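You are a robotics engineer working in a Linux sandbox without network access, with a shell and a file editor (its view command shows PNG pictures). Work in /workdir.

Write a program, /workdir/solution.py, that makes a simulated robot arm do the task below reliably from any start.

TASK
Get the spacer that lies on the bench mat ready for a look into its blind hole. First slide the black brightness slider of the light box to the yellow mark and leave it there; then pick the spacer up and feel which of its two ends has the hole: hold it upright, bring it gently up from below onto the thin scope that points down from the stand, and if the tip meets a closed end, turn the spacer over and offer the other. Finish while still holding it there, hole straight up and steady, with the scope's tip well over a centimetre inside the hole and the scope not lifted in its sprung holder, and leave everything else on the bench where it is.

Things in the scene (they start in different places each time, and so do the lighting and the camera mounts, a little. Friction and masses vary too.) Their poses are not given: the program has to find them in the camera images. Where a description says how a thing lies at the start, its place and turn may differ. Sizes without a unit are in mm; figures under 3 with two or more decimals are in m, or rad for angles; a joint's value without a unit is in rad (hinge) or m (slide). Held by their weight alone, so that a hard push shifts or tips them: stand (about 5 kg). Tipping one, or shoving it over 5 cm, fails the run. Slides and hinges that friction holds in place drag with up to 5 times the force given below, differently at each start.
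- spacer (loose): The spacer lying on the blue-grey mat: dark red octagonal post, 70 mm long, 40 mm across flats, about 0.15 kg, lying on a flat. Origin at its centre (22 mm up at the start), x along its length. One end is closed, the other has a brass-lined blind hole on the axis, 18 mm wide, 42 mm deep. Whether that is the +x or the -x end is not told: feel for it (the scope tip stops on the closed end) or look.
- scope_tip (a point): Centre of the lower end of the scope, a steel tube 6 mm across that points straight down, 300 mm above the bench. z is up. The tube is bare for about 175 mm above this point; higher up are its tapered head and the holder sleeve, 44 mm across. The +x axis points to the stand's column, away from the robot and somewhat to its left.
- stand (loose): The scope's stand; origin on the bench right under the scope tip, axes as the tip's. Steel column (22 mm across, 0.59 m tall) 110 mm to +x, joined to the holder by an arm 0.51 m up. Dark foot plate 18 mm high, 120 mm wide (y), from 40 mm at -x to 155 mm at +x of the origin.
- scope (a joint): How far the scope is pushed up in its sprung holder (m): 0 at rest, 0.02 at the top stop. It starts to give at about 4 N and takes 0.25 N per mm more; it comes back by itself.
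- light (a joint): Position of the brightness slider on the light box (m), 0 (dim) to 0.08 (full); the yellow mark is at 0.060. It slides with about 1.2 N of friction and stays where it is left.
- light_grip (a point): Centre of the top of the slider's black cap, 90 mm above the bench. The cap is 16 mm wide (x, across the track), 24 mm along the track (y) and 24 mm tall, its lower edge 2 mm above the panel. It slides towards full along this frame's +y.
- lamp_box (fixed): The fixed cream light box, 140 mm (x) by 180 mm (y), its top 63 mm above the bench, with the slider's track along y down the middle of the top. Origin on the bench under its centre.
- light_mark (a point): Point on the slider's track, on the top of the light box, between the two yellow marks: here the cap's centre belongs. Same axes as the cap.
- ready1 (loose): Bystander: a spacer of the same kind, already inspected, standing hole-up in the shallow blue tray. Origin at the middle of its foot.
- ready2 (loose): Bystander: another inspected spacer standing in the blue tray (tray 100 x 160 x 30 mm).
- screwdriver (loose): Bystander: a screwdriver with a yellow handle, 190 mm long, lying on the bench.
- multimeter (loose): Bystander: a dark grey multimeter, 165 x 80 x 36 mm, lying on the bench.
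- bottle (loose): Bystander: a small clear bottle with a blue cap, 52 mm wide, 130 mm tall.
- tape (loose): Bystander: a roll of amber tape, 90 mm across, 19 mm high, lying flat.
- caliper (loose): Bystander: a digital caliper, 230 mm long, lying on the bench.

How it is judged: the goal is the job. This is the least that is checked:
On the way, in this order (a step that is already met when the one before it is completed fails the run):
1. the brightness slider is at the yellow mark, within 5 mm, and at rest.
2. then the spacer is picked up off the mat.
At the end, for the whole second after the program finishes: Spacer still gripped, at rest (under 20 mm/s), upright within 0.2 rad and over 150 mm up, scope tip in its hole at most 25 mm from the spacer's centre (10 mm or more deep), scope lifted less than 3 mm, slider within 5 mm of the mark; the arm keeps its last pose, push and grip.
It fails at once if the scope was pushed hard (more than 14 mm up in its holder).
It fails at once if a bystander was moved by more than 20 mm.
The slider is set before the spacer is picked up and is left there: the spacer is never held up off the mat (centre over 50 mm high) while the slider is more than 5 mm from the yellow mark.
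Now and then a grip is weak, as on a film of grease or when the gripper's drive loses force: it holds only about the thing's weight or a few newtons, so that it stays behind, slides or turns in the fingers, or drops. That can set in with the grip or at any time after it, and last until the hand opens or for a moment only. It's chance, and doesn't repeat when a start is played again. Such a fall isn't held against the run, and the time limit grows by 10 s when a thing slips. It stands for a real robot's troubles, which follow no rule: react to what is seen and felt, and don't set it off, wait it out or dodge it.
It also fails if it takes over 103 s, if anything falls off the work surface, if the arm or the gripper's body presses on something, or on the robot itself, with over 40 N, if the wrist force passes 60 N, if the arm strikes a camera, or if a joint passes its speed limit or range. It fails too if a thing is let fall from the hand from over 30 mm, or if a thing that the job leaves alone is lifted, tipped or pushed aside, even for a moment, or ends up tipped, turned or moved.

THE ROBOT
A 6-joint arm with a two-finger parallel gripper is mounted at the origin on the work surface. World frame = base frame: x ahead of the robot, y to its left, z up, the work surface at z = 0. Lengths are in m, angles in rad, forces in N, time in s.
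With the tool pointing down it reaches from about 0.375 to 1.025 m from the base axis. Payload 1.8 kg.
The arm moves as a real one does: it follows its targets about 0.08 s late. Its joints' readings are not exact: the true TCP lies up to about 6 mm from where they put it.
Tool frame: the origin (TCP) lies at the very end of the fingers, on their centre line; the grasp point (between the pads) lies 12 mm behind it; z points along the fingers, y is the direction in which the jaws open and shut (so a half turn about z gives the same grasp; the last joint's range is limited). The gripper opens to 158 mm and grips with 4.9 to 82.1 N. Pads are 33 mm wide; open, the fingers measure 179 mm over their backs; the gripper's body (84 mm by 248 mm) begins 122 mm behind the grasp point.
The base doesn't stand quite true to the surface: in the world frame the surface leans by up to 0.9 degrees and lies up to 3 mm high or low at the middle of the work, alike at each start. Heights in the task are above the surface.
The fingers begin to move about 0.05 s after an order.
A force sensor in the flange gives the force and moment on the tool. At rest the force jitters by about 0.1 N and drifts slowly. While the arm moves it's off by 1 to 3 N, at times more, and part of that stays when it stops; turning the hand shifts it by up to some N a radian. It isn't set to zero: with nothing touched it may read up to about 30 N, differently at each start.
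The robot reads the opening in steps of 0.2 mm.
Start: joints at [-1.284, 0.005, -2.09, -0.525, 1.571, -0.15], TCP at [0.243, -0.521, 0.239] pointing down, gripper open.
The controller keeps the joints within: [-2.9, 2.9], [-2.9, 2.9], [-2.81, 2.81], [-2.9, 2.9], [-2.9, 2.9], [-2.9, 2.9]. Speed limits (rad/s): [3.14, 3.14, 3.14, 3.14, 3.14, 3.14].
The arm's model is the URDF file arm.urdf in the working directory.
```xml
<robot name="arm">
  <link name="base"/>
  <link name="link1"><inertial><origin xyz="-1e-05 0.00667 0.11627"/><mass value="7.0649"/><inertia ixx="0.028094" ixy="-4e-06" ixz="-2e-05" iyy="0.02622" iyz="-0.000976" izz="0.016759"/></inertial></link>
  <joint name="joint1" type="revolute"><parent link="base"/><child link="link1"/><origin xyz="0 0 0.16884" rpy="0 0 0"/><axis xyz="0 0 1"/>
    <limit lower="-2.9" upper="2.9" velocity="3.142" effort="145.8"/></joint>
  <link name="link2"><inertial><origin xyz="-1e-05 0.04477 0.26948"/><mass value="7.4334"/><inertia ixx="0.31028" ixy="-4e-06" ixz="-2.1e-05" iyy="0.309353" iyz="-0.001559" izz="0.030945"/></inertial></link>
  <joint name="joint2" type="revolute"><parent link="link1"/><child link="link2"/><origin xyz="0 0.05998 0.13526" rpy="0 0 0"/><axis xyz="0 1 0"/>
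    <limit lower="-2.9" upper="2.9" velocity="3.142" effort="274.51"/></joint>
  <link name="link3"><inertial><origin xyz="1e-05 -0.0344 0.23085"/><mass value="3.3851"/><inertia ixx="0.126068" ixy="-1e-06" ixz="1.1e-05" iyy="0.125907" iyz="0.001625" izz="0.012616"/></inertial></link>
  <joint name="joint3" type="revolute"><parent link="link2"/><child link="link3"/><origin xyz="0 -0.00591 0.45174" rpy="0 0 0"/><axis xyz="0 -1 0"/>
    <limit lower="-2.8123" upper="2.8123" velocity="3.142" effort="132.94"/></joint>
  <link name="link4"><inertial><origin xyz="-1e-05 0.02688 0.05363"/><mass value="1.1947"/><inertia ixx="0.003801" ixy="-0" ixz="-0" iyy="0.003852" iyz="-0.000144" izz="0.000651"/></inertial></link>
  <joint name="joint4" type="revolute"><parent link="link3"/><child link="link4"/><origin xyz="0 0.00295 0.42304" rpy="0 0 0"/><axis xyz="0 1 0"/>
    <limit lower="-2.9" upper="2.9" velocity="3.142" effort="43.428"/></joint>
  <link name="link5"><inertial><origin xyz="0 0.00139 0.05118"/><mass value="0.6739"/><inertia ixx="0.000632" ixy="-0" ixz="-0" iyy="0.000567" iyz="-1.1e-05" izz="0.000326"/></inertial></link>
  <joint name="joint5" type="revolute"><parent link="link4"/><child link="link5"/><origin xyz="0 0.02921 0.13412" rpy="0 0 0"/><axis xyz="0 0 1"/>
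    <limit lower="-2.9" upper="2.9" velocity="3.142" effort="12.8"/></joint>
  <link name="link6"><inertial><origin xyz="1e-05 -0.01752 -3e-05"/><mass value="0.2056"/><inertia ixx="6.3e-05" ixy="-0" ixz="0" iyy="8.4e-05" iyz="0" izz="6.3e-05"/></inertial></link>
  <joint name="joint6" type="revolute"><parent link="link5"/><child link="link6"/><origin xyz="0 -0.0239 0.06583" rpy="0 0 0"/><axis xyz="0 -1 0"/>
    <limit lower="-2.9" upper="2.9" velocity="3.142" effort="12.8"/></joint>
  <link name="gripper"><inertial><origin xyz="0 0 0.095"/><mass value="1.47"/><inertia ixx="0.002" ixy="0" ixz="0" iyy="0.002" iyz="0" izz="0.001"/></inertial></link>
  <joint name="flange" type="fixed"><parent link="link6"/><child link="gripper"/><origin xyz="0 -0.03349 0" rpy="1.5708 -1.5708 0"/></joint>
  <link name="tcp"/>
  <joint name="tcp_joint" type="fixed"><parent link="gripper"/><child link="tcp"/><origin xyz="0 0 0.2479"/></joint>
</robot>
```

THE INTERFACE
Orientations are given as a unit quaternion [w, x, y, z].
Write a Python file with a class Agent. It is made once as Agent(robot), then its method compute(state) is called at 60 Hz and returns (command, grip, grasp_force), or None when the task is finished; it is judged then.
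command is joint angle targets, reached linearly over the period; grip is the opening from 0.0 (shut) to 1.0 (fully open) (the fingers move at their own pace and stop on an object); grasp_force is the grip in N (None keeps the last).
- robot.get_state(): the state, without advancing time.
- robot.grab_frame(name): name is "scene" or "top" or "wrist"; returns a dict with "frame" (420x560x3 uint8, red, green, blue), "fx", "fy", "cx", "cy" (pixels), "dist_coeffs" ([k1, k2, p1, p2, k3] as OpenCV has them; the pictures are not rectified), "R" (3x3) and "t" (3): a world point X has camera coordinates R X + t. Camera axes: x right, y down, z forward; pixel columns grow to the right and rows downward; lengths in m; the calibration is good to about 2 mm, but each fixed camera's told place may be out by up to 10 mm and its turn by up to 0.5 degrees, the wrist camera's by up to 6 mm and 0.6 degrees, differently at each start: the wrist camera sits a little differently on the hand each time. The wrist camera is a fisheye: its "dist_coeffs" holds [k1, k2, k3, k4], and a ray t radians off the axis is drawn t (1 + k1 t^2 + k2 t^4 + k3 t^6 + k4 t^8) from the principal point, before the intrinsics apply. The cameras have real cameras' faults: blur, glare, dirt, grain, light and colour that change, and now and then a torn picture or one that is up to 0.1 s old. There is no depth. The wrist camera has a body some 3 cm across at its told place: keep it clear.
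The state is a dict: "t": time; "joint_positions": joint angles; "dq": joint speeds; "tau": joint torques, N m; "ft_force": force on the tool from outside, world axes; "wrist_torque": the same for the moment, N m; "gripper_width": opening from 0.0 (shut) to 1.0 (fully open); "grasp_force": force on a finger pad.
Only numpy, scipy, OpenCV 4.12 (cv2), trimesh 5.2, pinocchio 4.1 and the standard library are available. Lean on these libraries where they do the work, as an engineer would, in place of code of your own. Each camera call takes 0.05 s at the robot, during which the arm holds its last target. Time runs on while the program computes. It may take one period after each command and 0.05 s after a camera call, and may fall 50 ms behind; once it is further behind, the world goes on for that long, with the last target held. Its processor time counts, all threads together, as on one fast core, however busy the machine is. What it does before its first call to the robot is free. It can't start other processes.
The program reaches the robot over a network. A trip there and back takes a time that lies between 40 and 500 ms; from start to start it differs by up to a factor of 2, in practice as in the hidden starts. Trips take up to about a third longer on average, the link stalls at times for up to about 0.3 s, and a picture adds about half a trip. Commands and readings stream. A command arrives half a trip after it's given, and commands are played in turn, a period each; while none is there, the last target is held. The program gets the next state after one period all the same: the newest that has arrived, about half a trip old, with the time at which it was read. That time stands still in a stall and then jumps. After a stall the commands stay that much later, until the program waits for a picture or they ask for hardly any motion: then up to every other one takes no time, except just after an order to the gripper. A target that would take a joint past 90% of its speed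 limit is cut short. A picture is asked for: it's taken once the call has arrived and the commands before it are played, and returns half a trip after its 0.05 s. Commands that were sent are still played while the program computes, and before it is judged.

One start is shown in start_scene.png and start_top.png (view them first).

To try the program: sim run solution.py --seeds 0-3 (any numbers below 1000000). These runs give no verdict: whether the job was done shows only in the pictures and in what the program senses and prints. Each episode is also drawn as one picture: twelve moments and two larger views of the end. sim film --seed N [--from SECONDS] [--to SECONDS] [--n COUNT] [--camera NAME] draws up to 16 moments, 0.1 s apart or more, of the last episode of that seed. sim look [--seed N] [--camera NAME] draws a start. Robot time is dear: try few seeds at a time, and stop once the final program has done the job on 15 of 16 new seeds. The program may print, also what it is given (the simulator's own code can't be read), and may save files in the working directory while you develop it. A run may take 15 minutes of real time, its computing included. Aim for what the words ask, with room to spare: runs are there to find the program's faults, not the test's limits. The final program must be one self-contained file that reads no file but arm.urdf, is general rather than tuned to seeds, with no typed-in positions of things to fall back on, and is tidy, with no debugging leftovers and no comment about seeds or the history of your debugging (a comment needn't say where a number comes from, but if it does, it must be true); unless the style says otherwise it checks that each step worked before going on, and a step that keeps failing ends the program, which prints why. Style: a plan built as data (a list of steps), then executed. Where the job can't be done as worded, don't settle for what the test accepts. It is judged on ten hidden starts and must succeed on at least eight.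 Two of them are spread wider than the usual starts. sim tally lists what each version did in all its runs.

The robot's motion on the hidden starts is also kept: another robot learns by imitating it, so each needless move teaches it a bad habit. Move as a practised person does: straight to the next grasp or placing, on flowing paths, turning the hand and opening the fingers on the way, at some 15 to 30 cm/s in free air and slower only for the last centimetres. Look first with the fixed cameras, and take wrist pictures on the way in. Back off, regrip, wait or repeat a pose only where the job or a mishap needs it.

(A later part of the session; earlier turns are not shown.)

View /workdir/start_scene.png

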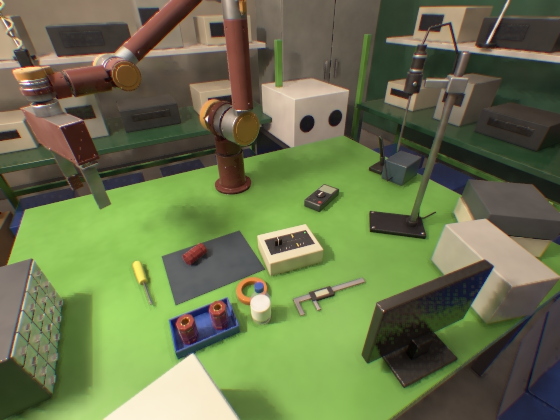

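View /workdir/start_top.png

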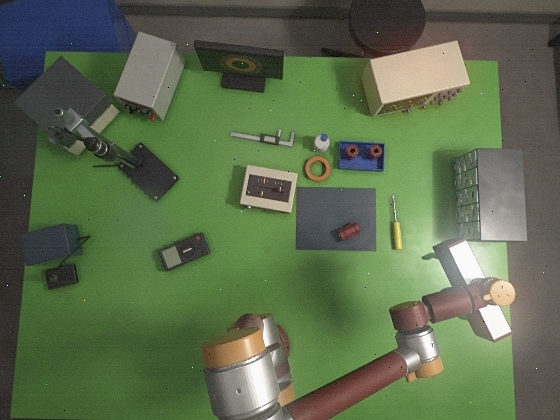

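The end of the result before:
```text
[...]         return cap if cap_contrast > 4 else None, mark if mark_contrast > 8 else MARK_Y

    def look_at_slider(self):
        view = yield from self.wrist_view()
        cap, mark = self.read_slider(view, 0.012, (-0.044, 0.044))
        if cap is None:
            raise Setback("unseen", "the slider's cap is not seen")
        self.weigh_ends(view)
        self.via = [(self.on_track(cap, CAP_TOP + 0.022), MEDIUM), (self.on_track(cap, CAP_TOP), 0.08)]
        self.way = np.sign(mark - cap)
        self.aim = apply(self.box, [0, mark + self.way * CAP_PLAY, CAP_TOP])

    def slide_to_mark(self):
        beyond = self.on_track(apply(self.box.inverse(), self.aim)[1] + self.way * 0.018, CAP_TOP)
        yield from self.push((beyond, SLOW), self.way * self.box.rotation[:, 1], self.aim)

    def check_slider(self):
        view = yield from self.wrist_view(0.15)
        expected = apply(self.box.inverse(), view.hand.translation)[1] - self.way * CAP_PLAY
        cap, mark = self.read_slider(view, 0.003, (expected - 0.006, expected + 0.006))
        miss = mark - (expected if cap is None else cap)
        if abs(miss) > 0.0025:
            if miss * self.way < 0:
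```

```bash
cd /workdir && sed -n 1000,1272p solution.py; cat dev/run.py dev/ed.py dev/t13.py dev/fin.py
```

```text
            if miss * self.way < 0:
                self.way = -self.way
                self.aim = view.hand.translation + 2 * self.way * CAP_PLAY * self.box.rotation[:, 1]
            self.aim = self.aim + miss * self.box.rotation[:, 1]
            raise Setback("off mark", f"the slider is {1000 * abs(miss):.1f} mm from the mark")
        print(f"The slider is {1000 * abs(miss):.1f} mm from the mark.")
        self.weigh_ends(view)
        self.set_fingers(0.08, 0.2)
        self.via = [(self.on_track(expected + self.way * CAP_PLAY, CAP_TOP + 0.055), MEDIUM)]

    # ---- picking up

    def grasp_at(self, centre, yaw, tilt, end=1):
        """A grasp and the way in to it, or None if that is not clear."""
        back = -hand_pose(centre, yaw, tilt).rotation[:, 2]
        try:
            joints = [self.arm.downward(centre + offset, yaw, tilt)
                      for offset in (0.07 * back + 0.045 * UP, 0.06 * back, 0.015 * back, 0 * back)]
        except Setback:
            return None
        comfortable = all(abs(q[2]) < (2.71 if abs(tilt) > 0.15 else 2.765) and q[3] > -2.5 and abs(q[5] - joints[0][5]) < 1 and abs(q[5]) < JOINT_LIMIT[5]
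                          for q in joints)
        return Grasp(*joints, end) if comfortable and self.is_clear(*map(self.arm.row, joints)) else None

    def grasps(self):
        """Ways to take the spacer, best first: the hand leans over the hole's end, camera on that side."""
        if self.evidence < 0:
            self.spacer, self.evidence = self.spacer * pose([0, 0, 0], np.pi), -self.evidence
        centre, axis = self.spacer.translation + 0.002 * UP, self.spacer.rotation[:, 0]
        if is_standing(self.spacer):
            options = [(azimuth(centre) + turn, tilt, np.sign(axis[2]))
                       for tilt in (0.8, 0.65) for turn in (1.0, 0.6, 1.4, 0.2, -0.4, -1.0)]
        else:
            options = [(azimuth(end * axis) + twist, -lean, end)
                       for end, leans in ((1, (0.35, 0.28, 0.2, 0.13)), (1, (0.55, 0.75)), (-1, (0.2, 0.5, 0.75)))
                       for twist in TWISTS for lean in leans]
        return filter(None, (self.grasp_at(centre, *option) for option in options))

    def reach_spacer(self):
        for grasp in self.grasps():
            route = self.route_to(grasp.high)
            if route:
                self.grasp = grasp
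                self.set_fingers(0.08)
                yield from self.move(*route, (grasp.above, MEDIUM))
                return
        raise Setback("reach", "there is no clear way to the spacer")

    def lower_onto_spacer(self):
        for _ in range(2):
            seen = self.weigh_ends((yield from self.wrist_view()))
            if seen is not None:
                break
        else:
            raise Setback("lost", "the spacer is not where it was seen")
        self.spacer = seen
        if not is_standing(seen) and np.linalg.norm(seen.translation - self.home.translation) < 0.03:
            self.home = seen
        wrong_end = self.evidence < 0 and self.grasp.end > 0 and not is_standing(seen)
        grasp = None if wrong_end else next((g for g in self.grasps() if np.abs(g.above - self.q).max() < 0.7), None)
        if grasp is None:
            self.rise()
            raise Setback("other end", "the spacer has to be taken from another side")
        self.set_fingers(0.062)
        yield from self.move((grasp.near, MEDIUM), (grasp.at, SLOW), watch=self.bump_watch())
        held = self.arm.fk(grasp.at).inverse() * self.spacer * pose([0, 0, 0], 0.0 if grasp.end > 0 else np.pi)
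        self.held, self.grasp = pose(held.translation * [1, 0, 1], 0.0, pitch_to_hold(held)), grasp

    def grip_spacer(self):
        yield from self.close_fingers()
        if not 0.037 < self.width() < 0.046:
            raise Setback("lost", "the fingers have not closed on the spacer's flats")
        if self.firm_at < self.state["t"]:
            raise Setback("weak", "the grip is weak")
        self.via = [(self.grasp.high, 0.2)]
        if self.grasp.end < 0:
            raise Setback("closed end", "the spacer could only be taken closed end up")

    # ---- offering

    def under_tip(self, gap, left=0.0, back=0.0):
        """Joints for the spacer's top `gap` below the scope's tip, and left of it and short of it as the hand sees it."""
        top = self.tip - gap * UP
        q = self.arm.offering(top, self.held, self.dip)
        if left or back:
            right = self.arm.fk(q).rotation[:, 1]
            q = self.arm.offering(top - left * right - back * np.cross(UP, right), self.held, self.dip)
        return q

    def carry_to_scope(self):
        """Stop beside the tip, with the hand turned so that the column is not behind the tube."""
        self.leave_scope()
        self.tip, self.rim_touches = apply(self.stand, [0, 0, TIP_HEIGHT]), 0
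        choices = []
        for self.dip in (0.6, 0.75, 0.9, 1.05, 0.3, 0.0):
            try:
                stops = [self.under_tip(GAP + 0.012, BASELINE), self.under_tip(GAP), self.under_tip(-DEPTH)]
            except Setback:
                continue
            sight = self.tip - (self.arm.fk(stops[0]) * self.mount.inverse()).translation
            if abs(stops[0][2]) < 2.68 and self.is_clear(*map(self.arm.row, stops[:1] + stops)):
                choices.append((min(azimuth(sight) - azimuth(self.stand.rotation[:, 0]), 0.6), self.dip, stops[0]))
        if not choices:
            raise Setback("reach", "the hand does not fit under the scope")
        _, self.dip, beside = max(choices, key=lambda choice: choice[0])
        yield from self.move(*self.need_route_to(beside, "the scope"), watch=self.check_hold)

    def look_at_held(self, view, allowed=0.004):
        """Check that the spacer has not moved in the fingers; return its pose in the hand and whether a hole shows."""
        self.check_hold()
        seen, hole_shows, turn = locate_held(view, view.hand * self.held)
        held = view.hand.inverse() * seen
        if np.linalg.norm(held.translation - self.held.translation) > allowed or abs(turn) > 0.12:
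            raise Setback("slipped", "the spacer has moved in the fingers")
        return held, hole_shows

    def aim_at_tip(self):
        """Place the tip from two pictures, one beside it and one under it."""
        first = yield from self.wrist_view(0.25)
        self.held, _ = self.look_at_held(first, 0.015)
        guess = self.tip
        self.tip, _ = locate_scope([first], guess, 0.045)
        yield from self.move((self.under_tip(GAP), 0.2), watch=self.check_hold)
        for _ in range(3):
            second = yield from self.wrist_view(0.15)
            self.held, self.hole_shows = self.look_at_held(second)
            tip, clarity = locate_scope([first, second], guess, 0.045)
            if clarity > 0.08 and np.linalg.norm(tip - guess) < 0.05:
                self.tip = tip
                return
        raise Setback("no scope", "the scope is not recognised")

    def offer(self):
        """Bring the spacer gently up onto the scope and feel whether the tip goes in."""
        self.via = [(self.under_tip(0.014), 0.04)]
        if (yield from self.feel(self.under_tip(-DEPTH), self.check_hold)):
            if not self.hole_shows or self.rim_touches + 1 == len(SEARCH):
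                raise Setback("closed end", "the tip met a closed end")
            raise Setback("rim", "the tip met the rim of the hole")

    def confirm(self):
        """The spacer has to sit as it did, with the tube running down into the middle of its top."""
        for _ in range(3):
            view = yield from self.wrist_view()
            self.look_at_held(view)
            top = apply(view.hand * self.held, [HALF_LENGTH, 0, 0])
            tube, clarity = locate_scope([view], top, 0.02)
            if clarity > 0.08 and np.linalg.norm(tube - top) < HOLE_RADIUS:
                return
        raise Setback("no scope", "the scope is not seen in the hole")

    # ---- remedies

    def shift_aim(self):
        """Come off the rim and aim nearer or further: the distance is what the pictures give least well."""
        yield from self.move((self.under_tip(0.014), SLOW), watch=self.check_hold)
        self.look_at_held((yield from self.wrist_view()))
        self.rim_touches += 1
        shift = SEARCH[self.rim_touches] - SEARCH[self.rim_touches - 1]
        self.tip = self.tip + shift * np.cross(UP, self.arm.fk(self.q).rotation[:, 1])

    def rise(self):
        """If the hand is down at the bench, let the next move begin by lifting it."""
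        hand = self.arm.fk(self.q)
        if hand.translation[2] < 0.125 and not self.via:
            self.via = [(self.arm.ik(pose((0.135 - hand.translation[2]) * UP) * hand, self.q), MEDIUM)]

    def leave_scope(self):
        """If the hand is at the scope, let the next move begin by leaving it."""
        hand = self.arm.fk(self.q).translation
        if hand[2] > 0.2 and np.linalg.norm((hand - self.stand.translation)[:2]) < 0.06:
            self.via = [(self.under_tip(0.04), 0.08), (self.under_tip(0.045, 0.03, 0.05), MEDIUM)]

    def let_go(self):
        self.opening = self.width()
        self.set_fingers(0.062, 0.1)
        yield from self.wait(0.35)
        deadline = self.state["t"] + 1.5
        while self.width() < 0.05 and self.state["t"] < deadline:
            yield

    def set_down(self, turns=(0, np.pi)):
        """Lay the spacer where it first lay, turned by one of `turns`, and let go."""
        yield from self.settle()
        self.check_present()
        self.leave_scope()
        centre, yaw = self.home.translation + 0.004 * UP, azimuth(self.home.rotation[:, 0])
        places = [next(filter(None, (self.grasp_at(centre, yaw + turn + twist, -pitch_to_hold(self.held))
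                                     for twist in TWISTS)), None) for turn in turns]
        if not any(places):
            raise Setback("reach", "there is no clear place to set the spacer down")
        self.grasp = place = min(filter(None, places), key=lambda g: np.abs(g.above - self.q).max())
        if self.via or np.abs(place.above - self.q).max() > 0.4:
            self.rise()
            self.via += self.need_route_to(place.high, "the mat")
        yield from self.move((place.near, MEDIUM), watch=self.check_present)
        yield from self.settle()
        yield from self.feel(place.at, self.check_present)
        yield from self.let_go()
        self.spacer = pose(self.home.translation, azimuth(self.arm.fk(place.at).rotation[:, 0]))

    def back_off(self):
        self.set_fingers(0.08)
        self.evidence = 1.0
        yield from self.move((self.grasp.above, MEDIUM))

    def turn_over(self):
        """Joint 6 cannot turn the leaning hand over, so the spacer is laid down and taken by its other end."""
        centre, yaw = self.home.translation + 0.002 * UP, azimuth(self.home.rotation[:, 0])

        def other_end_in_reach(turn):
            return any(self.grasp_at(centre, yaw + turn + np.pi + twist, -0.13) for twist in TWISTS)

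        try:
            yield from self.set_down(list(filter(other_end_in_reach, (0, np.pi))))
        except Setback as setback:
            if setback.kind != "reach":
                raise
            yield from self.set_down((np.pi / 2, -np.pi / 2))
        self.via, self.evidence = [(self.grasp.high, MEDIUM)], -3.0

    def find_again(self):
        """Look for the spacer from where the hand is, and failing that from above the mat."""
        self.opening = max(self.width(), self.opening)
        self.set_fingers(0.08)
        self.leave_scope()
        self.rise()
        yield from self.move()
        for last in (False, True):
            wrist = yield from self.wrist_view(0.4)
            views = [self.fixed_view("top"), self.fixed_view("scene"), wrist]
            try:
                self.spacer = find_fallen(views, self.other_reds, self.stand, self.box)
                break
            except Setback:
                if last:
                    raise
            lookout = self.arm.downward(self.home.translation + 0.25 * UP, azimuth(self.home.translation))
            yield from self.move(*self.need_route_to(lookout, "the mat"))
        self.evidence = 0.0
        for view in views:
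            self.weigh_ends(view)


PLAN = [
    Agent.survey,
    Agent.reach_slider,
    Agent.look_at_slider,
    Agent.slide_to_mark,
    Agent.check_slider,
    Agent.reach_spacer,
    Agent.lower_onto_spacer,
    Agent.grip_spacer,
    Agent.carry_to_scope,
    Agent.aim_at_tip,
    Agent.offer,
    Agent.confirm,
]

# For each kind of setback: the steps to take, where the plan resumes (None: at the step
# that failed), and how many such failures of one step end the program.
Remedy = namedtuple("Remedy", "steps resume tries")
REMEDIES = {
    "unseen": Remedy([], None, 4),
    "off mark": Remedy([], Agent.slide_to_mark, 5),
    "other end": Remedy([], Agent.reach_spacer, 4),
    "weak": Remedy([Agent.let_go], None, 4),
    "lost": Remedy([Agent.find_again], Agent.reach_spacer, 4),
    "slipped": Remedy([Agent.set_down, Agent.back_off], Agent.lower_onto_spacer, 4),
    "closed end": Remedy([Agent.turn_over], Agent.reach_spacer, 3),
    "rim": Remedy([Agent.shift_aim], Agent.offer, 12),
    "no scope": Remedy([], Agent.carry_to_scope, 3),
}
import sys,pickle,os; sys.path.insert(0,'/workdir')
import numpy as np, solution as S
np.set_printoptions(precision=4,suppress=True,linewidth=200)
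class Rec:
    def __init__(s,r): s.r=r; s.fr=[]; s.a=None
    def get_state(s): return s.r.get_state()
    def grab_frame(s,n):
        f=s.r.grab_frame(n); a=s.a; fr=sys._getframe(1)
        while fr.f_code.co_name in('wrist_view','fixed_view','<genexpr>','<listcomp>'): fr=fr.f_back
        g=dict(f,name=n,tag=fr.f_code.co_name,q=a.q.copy(),st=a.state,opening=a.opening,attrs={k:(v.copy() if hasattr(v,'copy') else v) for k,v in a.__dict__.items() if isinstance(v,(S.pin.SE3,float,np.ndarray))})
        s.fr.append(g); return f
class Agent(S.Agent):
    def __init__(s,r):
        s.rec=Rec(r); s.rec.a=s; s.log=[]; super().__init__(s.rec)
    def save(s):
        i=0
        while os.path.exists(f'data/r_{i}.pkl'): i+=1
        pickle.dump((s.rec.fr,s.log,{k:v for k,v in s.__dict__.items() if isinstance(v,(S.pin.SE3,float,np.ndarray))}),open(f'data/r_{i}.pkl','wb')); print('saved r_%d'%i)
    def compute(s,st):
        s.log.append((st,s.q.copy(),s.opening))
        try: o=super().compute(st)
        except Exception: s.save(); raise
        if o is None: s.save()
        return o
class Ed:
    def __init__(e): e.s=open('solution.py').read()
    def rep(e,a,b):
        assert e.s.count(a)==1,(e.s.count(a),a); e.s=e.s.replace(a,b)
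    def between(e,a,b,new):
        i=e.s.index(a); j=e.s.index(b,i) if b else len(e.s); e.s=e.s[:i]+new+e.s[j:]
    def save(e): open('solution.py','w').write(e.s)
from lib import *
for n in map(int,sys.argv[1:]):
    fr,log,fin=load(n); o=[]
    for f in fr:
        v=f['v']
        if f['tag'] in('aim_at_tip','confirm','shift_aim'):
            H=f['attrs']['held']; T,h,turn=locate_held(v,v.hand*H); t=(v.hand.inverse()*T).translation*1000
            o.append(f"{t} {'H' if h else '-'} {turn:+.2f}")
    print(n,'lean %.2f'%pitch_to_hold(H),*o)
from lib import *
ims=[]
for n in sys.argv[1:]:
    fr,log,fin=load(n)
    for tag in('check_slider','confirm'):
        f=[f for f in fr if f['tag']==tag]
        if f: v=f[-1]['v']; ims.append(crop(v,apply(v.hand,[.012,0,0]),r=34,k=3,txt=f'{n}'))
sheet(ims,8)
```

```bash
cd /workdir && cat dev/lib.py && PYTHONPATH=dev python dev/t13.py $(seq 14 32); sim tally | tail -20
```

```text
import sys,pickle,time; sys.path.insert(0,'.'); from solution import *
np.set_printoptions(precision=1,suppress=True,linewidth=200)
A=Arm()
def load(n):
    fr,log,fin=pickle.load(open(f'data/r_{n}.pkl','rb'))
    for f in fr:
        v=View(f); a=f['attrs']
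        if f['name']=='wrist' and f['tag']!='survey': v.mount_on(v.camera.inverse()*a['mount'],a['correction'],max(f['st']['gripper_width']*.158,f['opening']))
        f['v']=v
    return fr,log,fin
def crop(v,c,pts=(),r=36,k=5,txt=''):
    o=np.rint(v.project(c)).astype(int)-r
    a=cv2.getRectSubPix(v.image,(2*r,2*r),tuple(o+r-.5)); a=(255*(a/a.max())**.8); a=cv2.resize(a,None,fx=k,fy=k,interpolation=cv2.INTER_CUBIC).clip(0,255).astype('u1')
    if len(pts):
        for u,fr in zip(v.project(pts),v.sample(pts,v.free)): cv2.circle(a,tuple(((u-o+.5)*k).astype(int)),1,(0,0,255) if fr>.99 else (255,255,0),-1)
    cv2.putText(a,txt,(3,14),0,.45,(255,0,255),1); return a
def sheet(ims,n=5,name='a'):
    ims=ims+[ims[0]*0]*(-len(ims)%n); cv2.imwrite(f'pics/{name}.png',np.vstack([np.hstack(ims[i:i+n]) for i in range(0,len(ims),n)])[...,::-1])
version 1, dev/grab.py: 12 runs, on seeds 0-11; peak wrist force 0 N, highest fall 0 mm, largest shift of a thing to be left alone 0 mm
version 2, dev/ex1.py: 2 runs, on seeds 0-1; peak wrist force 3 N, highest fall 0 mm, largest shift of a thing to be left alone 0 mm
version 3, dev/run.py: 2 runs, on seeds 0-1; peak wrist force 24 N, highest fall 0 mm, largest shift of a thing to be left alone 0 mm
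version 4, dev/truth.py: 10 runs, on seeds 2-11; peak wrist force 24 N, highest fall 0 mm, largest shift of a thing to be left alone 0 mm
version 5, dev/run.py: 17 runs, on seeds 6-8,20-25,30-37; peak wrist force 19 N, highest fall 0 mm, largest shift of a thing to be left alone 0 mm
version 6, dev/inj.py: 4 runs, on seeds 12-15; peak wrist force 8 N, highest fall 149 mm, largest shift of a thing to be left alone 44 mm
The program as it stands hasn't run.
Traceback (most recent call last):
  File "/workdir/dev/t13.py", line 1, in <module>
    from lib import *
  File "/workdir/dev/lib.py", line 1, in <module>
    import sys,pickle,time; sys.path.insert(0,'.'); from solution import *
                                                    ^^^^^^^^^^^^^^^^^^^^^^
  File "/workdir/solution.py", line 12, in <module>
    import cv2
ModuleNotFoundError: No module named 'cv2'
```

```bash
cd /workdir && which -a python python3; ls; sim --help | head -30; ls -t /tmp/bash_jobs.*/ | head -3; python3 -c "import cv2; print(cv2.__version__)"
```

```text
/bin/python
/bin/python3
arm.urdf
data
dev
pics
solution.py
start_scene.png
start_top.png
usage: sim [-h] {run,look,film,tally} ...

positional arguments:
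  {run,look,film,tally}

options:
  -h, --help            show this help message and exit
d1ec514820e4
4.12.0
```

```bash
cd /workdir && python dev/t13.py $(seq 14 32); sim tally; ls pics; cat dev/inj.py
```

```text
14 lean 0.35 [5.4 0.4 0.2] H -0.04 [5.4 0.2 0.1] H -0.04 [ 6.   0.3 -0.1] H -0.01
15 lean 0.35 [-0.7  0.   2.4] - +0.00 [-1.2  0.   2.6] - +0.00 [ 3.5 -0.1  0.8] H -0.01 [3.4 0.2 0.9] H +0.01 [4.5 0.4 0.5] H +0.07
16 lean 0.35 [-1.6 -0.   2.7] H +0.01 [-1.5 -0.   2.7] H +0.01 [-1.3 -0.1  2.6] H +0.04 [-1.2 -0.1  2.6] H +0.04 [-1.3 -0.1  2.6] H +0.01
17 lean 0.35 [-2.4 -0.8  3. ] H -0.04 [-2.4 -0.9  3. ] H -0.01 [-1.8 -1.3  2.8] H +0.04
18 lean 0.35 [-4.9 -0.9  3.9] H -0.01 [-5.  -0.7  3.9] H -0.01 [-5.4  0.   4.1] - +0.00 [-5.4  0.   4.1] - +0.00 [-5.9 -0.   4.3] - +0.00 [-5.9 -0.   4.3] - +0.00 [-4.5 -1.2  3.8] H +0.01 [-4.5 -1.3  3.8] H +0.01 [-3.7 -1.3  3.5] H +0.07
19 lean 0.35 [-0.7 -0.3  2.4] H -0.01 [-0.6 -0.1  2.3] H +0.01 [-0.4  0.   2.3] H +0.04
20 lean 0.35 [-5.6 -0.7  4.2] H +0.01 [-5.5 -0.2  4.1] H +0.01 [-5.2 -0.8  4. ] H +0.04
21 lean 0.13 [-2.8  0.2  2.4] H +0.01 [-2.7  0.3  2.4] H +0.01 [-2.2 -0.1  2.3] H +0.07
22 lean 0.35 [ 4.9 -0.9  0.3] H +0.04 [ 5.4 -0.6  0.1] H +0.09 [ 5.3 -0.6  0.2] H +0.09
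23 lean 0.35 [-3.5 -0.5  3.4] H +0.04 [-3.4 -0.6  3.4] H +0.01 [-3.2 -0.6  3.3] H +0.01
24 lean 0.35 [2.6 0.2 1.2] H -0.01 [2.5 0.1 1.2] H -0.04 [ 2.5 -0.4  1.2] H -0.01 [ 2.4 -0.4  1.2] H -0.04 [ 3.1 -1.1  1. ] H +0.04
25 lean 0.35 [ 5.8 -0.2  0. ] H +0.04 [ 5.8 -0.3  0. ] H +0.04 [ 6.4 -0.6 -0.2] H +0.11
26 lean 0.35 [2.4 0.3 1.2] H +0.01 [2.4 0.2 1.2] H +0.04 [2.7 0.3 1.1] H +0.04
27 lean 0.35 [ 2.6 -1.   1.2] H -0.04 [ 2.8 -0.8  1.1] H -0.01 [ 3.2 -1.7  0.9] H +0.01
28 lean 0.35 [-3.1  0.4  3.3] H +0.07 [-2.4  0.1  3. ] H +0.11 [-2.5  0.2  3. ] H +0.16 [-0.   0.6  2.1] H +0.09 [0.  0.7 2.1] H -0.04 [-0.1 -0.1  2.2] H -0.09
29 lean 0.35 [ 0.5 -0.3  1.9] H -0.04 [ 0.2 -0.2  2. ] H -0.04 [ 0.9 -0.6  1.8] H +0.01
30 lean 0.28 [ 0.6 -2.4  1.9] H -0.06 [ 1.1 -3.4  1.8] H +0.07 [ 0.5 -3.1  1.9] H -0.04
31 lean 0.35 [ 1.3 -0.2  1.7] H -0.01 [ 1.2 -0.3  1.7] H +0.04 [ 1.7 -0.8  1.5] H +0.01
32 lean 0.35 [ 2.2 -0.3  1.3] H +0.04 [ 2.1 -0.4  1.4] H +0.04 [ 2.3 -0.4  1.3] H +0.04
version 1, dev/grab.py: 12 runs, on seeds 0-11; peak wrist force 0 N, highest fall 0 mm, largest shift of a thing to be left alone 0 mm
version 2, dev/ex1.py: 2 runs, on seeds 0-1; peak wrist force 3 N, highest fall 0 mm, largest shift of a thing to be left alone 0 mm
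version 3, dev/run.py: 2 runs, on seeds 0-1; peak wrist force 24 N, highest fall 0 mm, largest shift of a thing to be left alone 0 mm
version 4, dev/truth.py: 10 runs, on seeds 2-11; peak wrist force 24 N, highest fall 0 mm, largest shift of a thing to be left alone 0 mm
version 5, dev/run.py: 17 runs, on seeds 6-8,20-25,30-37; peak wrist force 19 N, highest fall 0 mm, largest shift of a thing to be left alone 0 mm
version 6, dev/inj.py: 4 runs, on seeds 12-15; peak wrist force 8 N, highest fall 149 mm, largest shift of a thing to be left alone 44 mm
The program as it stands hasn't run.
a.png
b.png
film_12_1.png
film_12_10.png
film_12_11.png
film_12_2.png
film_12_3.png
film_12_4.png
film_12_5.png
film_12_6.png
film_12_7.png
film_12_8.png
film_12_9.png
film_14_0.png
film_14_1.png
film_16_0.png
film_16_1.png
film_1_0.png
film_20_2.png
film_20_3.png
film_20_4.png
film_20_5.png
film_26_10.png
film_26_11.png
film_26_6.png
film_26_7.png
film_26_8.png
film_26_9.png
film_29_6.png
film_29_7.png
film_29_8.png
film_30_12.png
film_31_13.png
film_32_14.png
film_33_15.png
film_39_20.png
film_39_21.png
film_39_22.png
film_39_23.png
film_39_24.png
film_39_25.png
film_47_30.png
film_47_31.png
film_47_32.png
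film_47_33.png
film_47_34.png
film_47_35.png
film_47_36.png
film_47_37.png
look_1.png
look_2.png
m_scene0.png
m_scene1.png
m_top0.png
m_top1.png
part_0_15.png
import sys; sys.path.insert(0,'/workdir/dev')
from run import *
import run
MODE=open('/workdir/dev/mode').read().split()
if MODE[0]=='wrong':
    he=S.hole_evidence; flag=[-1]
    S.hole_evidence=lambda v,s: flag[0]*he(v,s)
class Agent(run.Agent):
    done=False; n=0
    def compute(s,st):
        o=super().compute(st)
        if o is None: return o
        g=s.job
        while g.gi_yieldfrom is not None and g.gi_code.co_name=='execute': g=g.gi_yieldfrom
        name=g.gi_code.co_name
        if name!=getattr(s,'nm',''): print('   >',name,round(st['t'],1)); s.nm=name; s.n=0
        s.n+=1
        if MODE[0]=='wrong' and name=='turn_over': flag[0]=1
        if MODE[0]=='drop' and not s.done and name==MODE[1] and s.n>=int(MODE[2]):
            s.done=s.n>int(MODE[2])+14; return o[0],.33,o[2]
        if MODE[0]=='weak' and not s.done:
            if name==MODE[1] and s.n>=int(MODE[2]): s.weak=True
            if getattr(s,'weak',0):
                s.done=s.opening>.045; return o[0],o[1],4.9
        return o
    def under_tip(s,gap,*a):
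        if MODE[0]=='rim' and gap==.014 and not s.done: s.done=True; s.tip=s.tip+float(MODE[1])*np.cross(S.UP,s.arm.fk(s.q).rotation[:,1])
        return super().under_tip(gap,*a)
```

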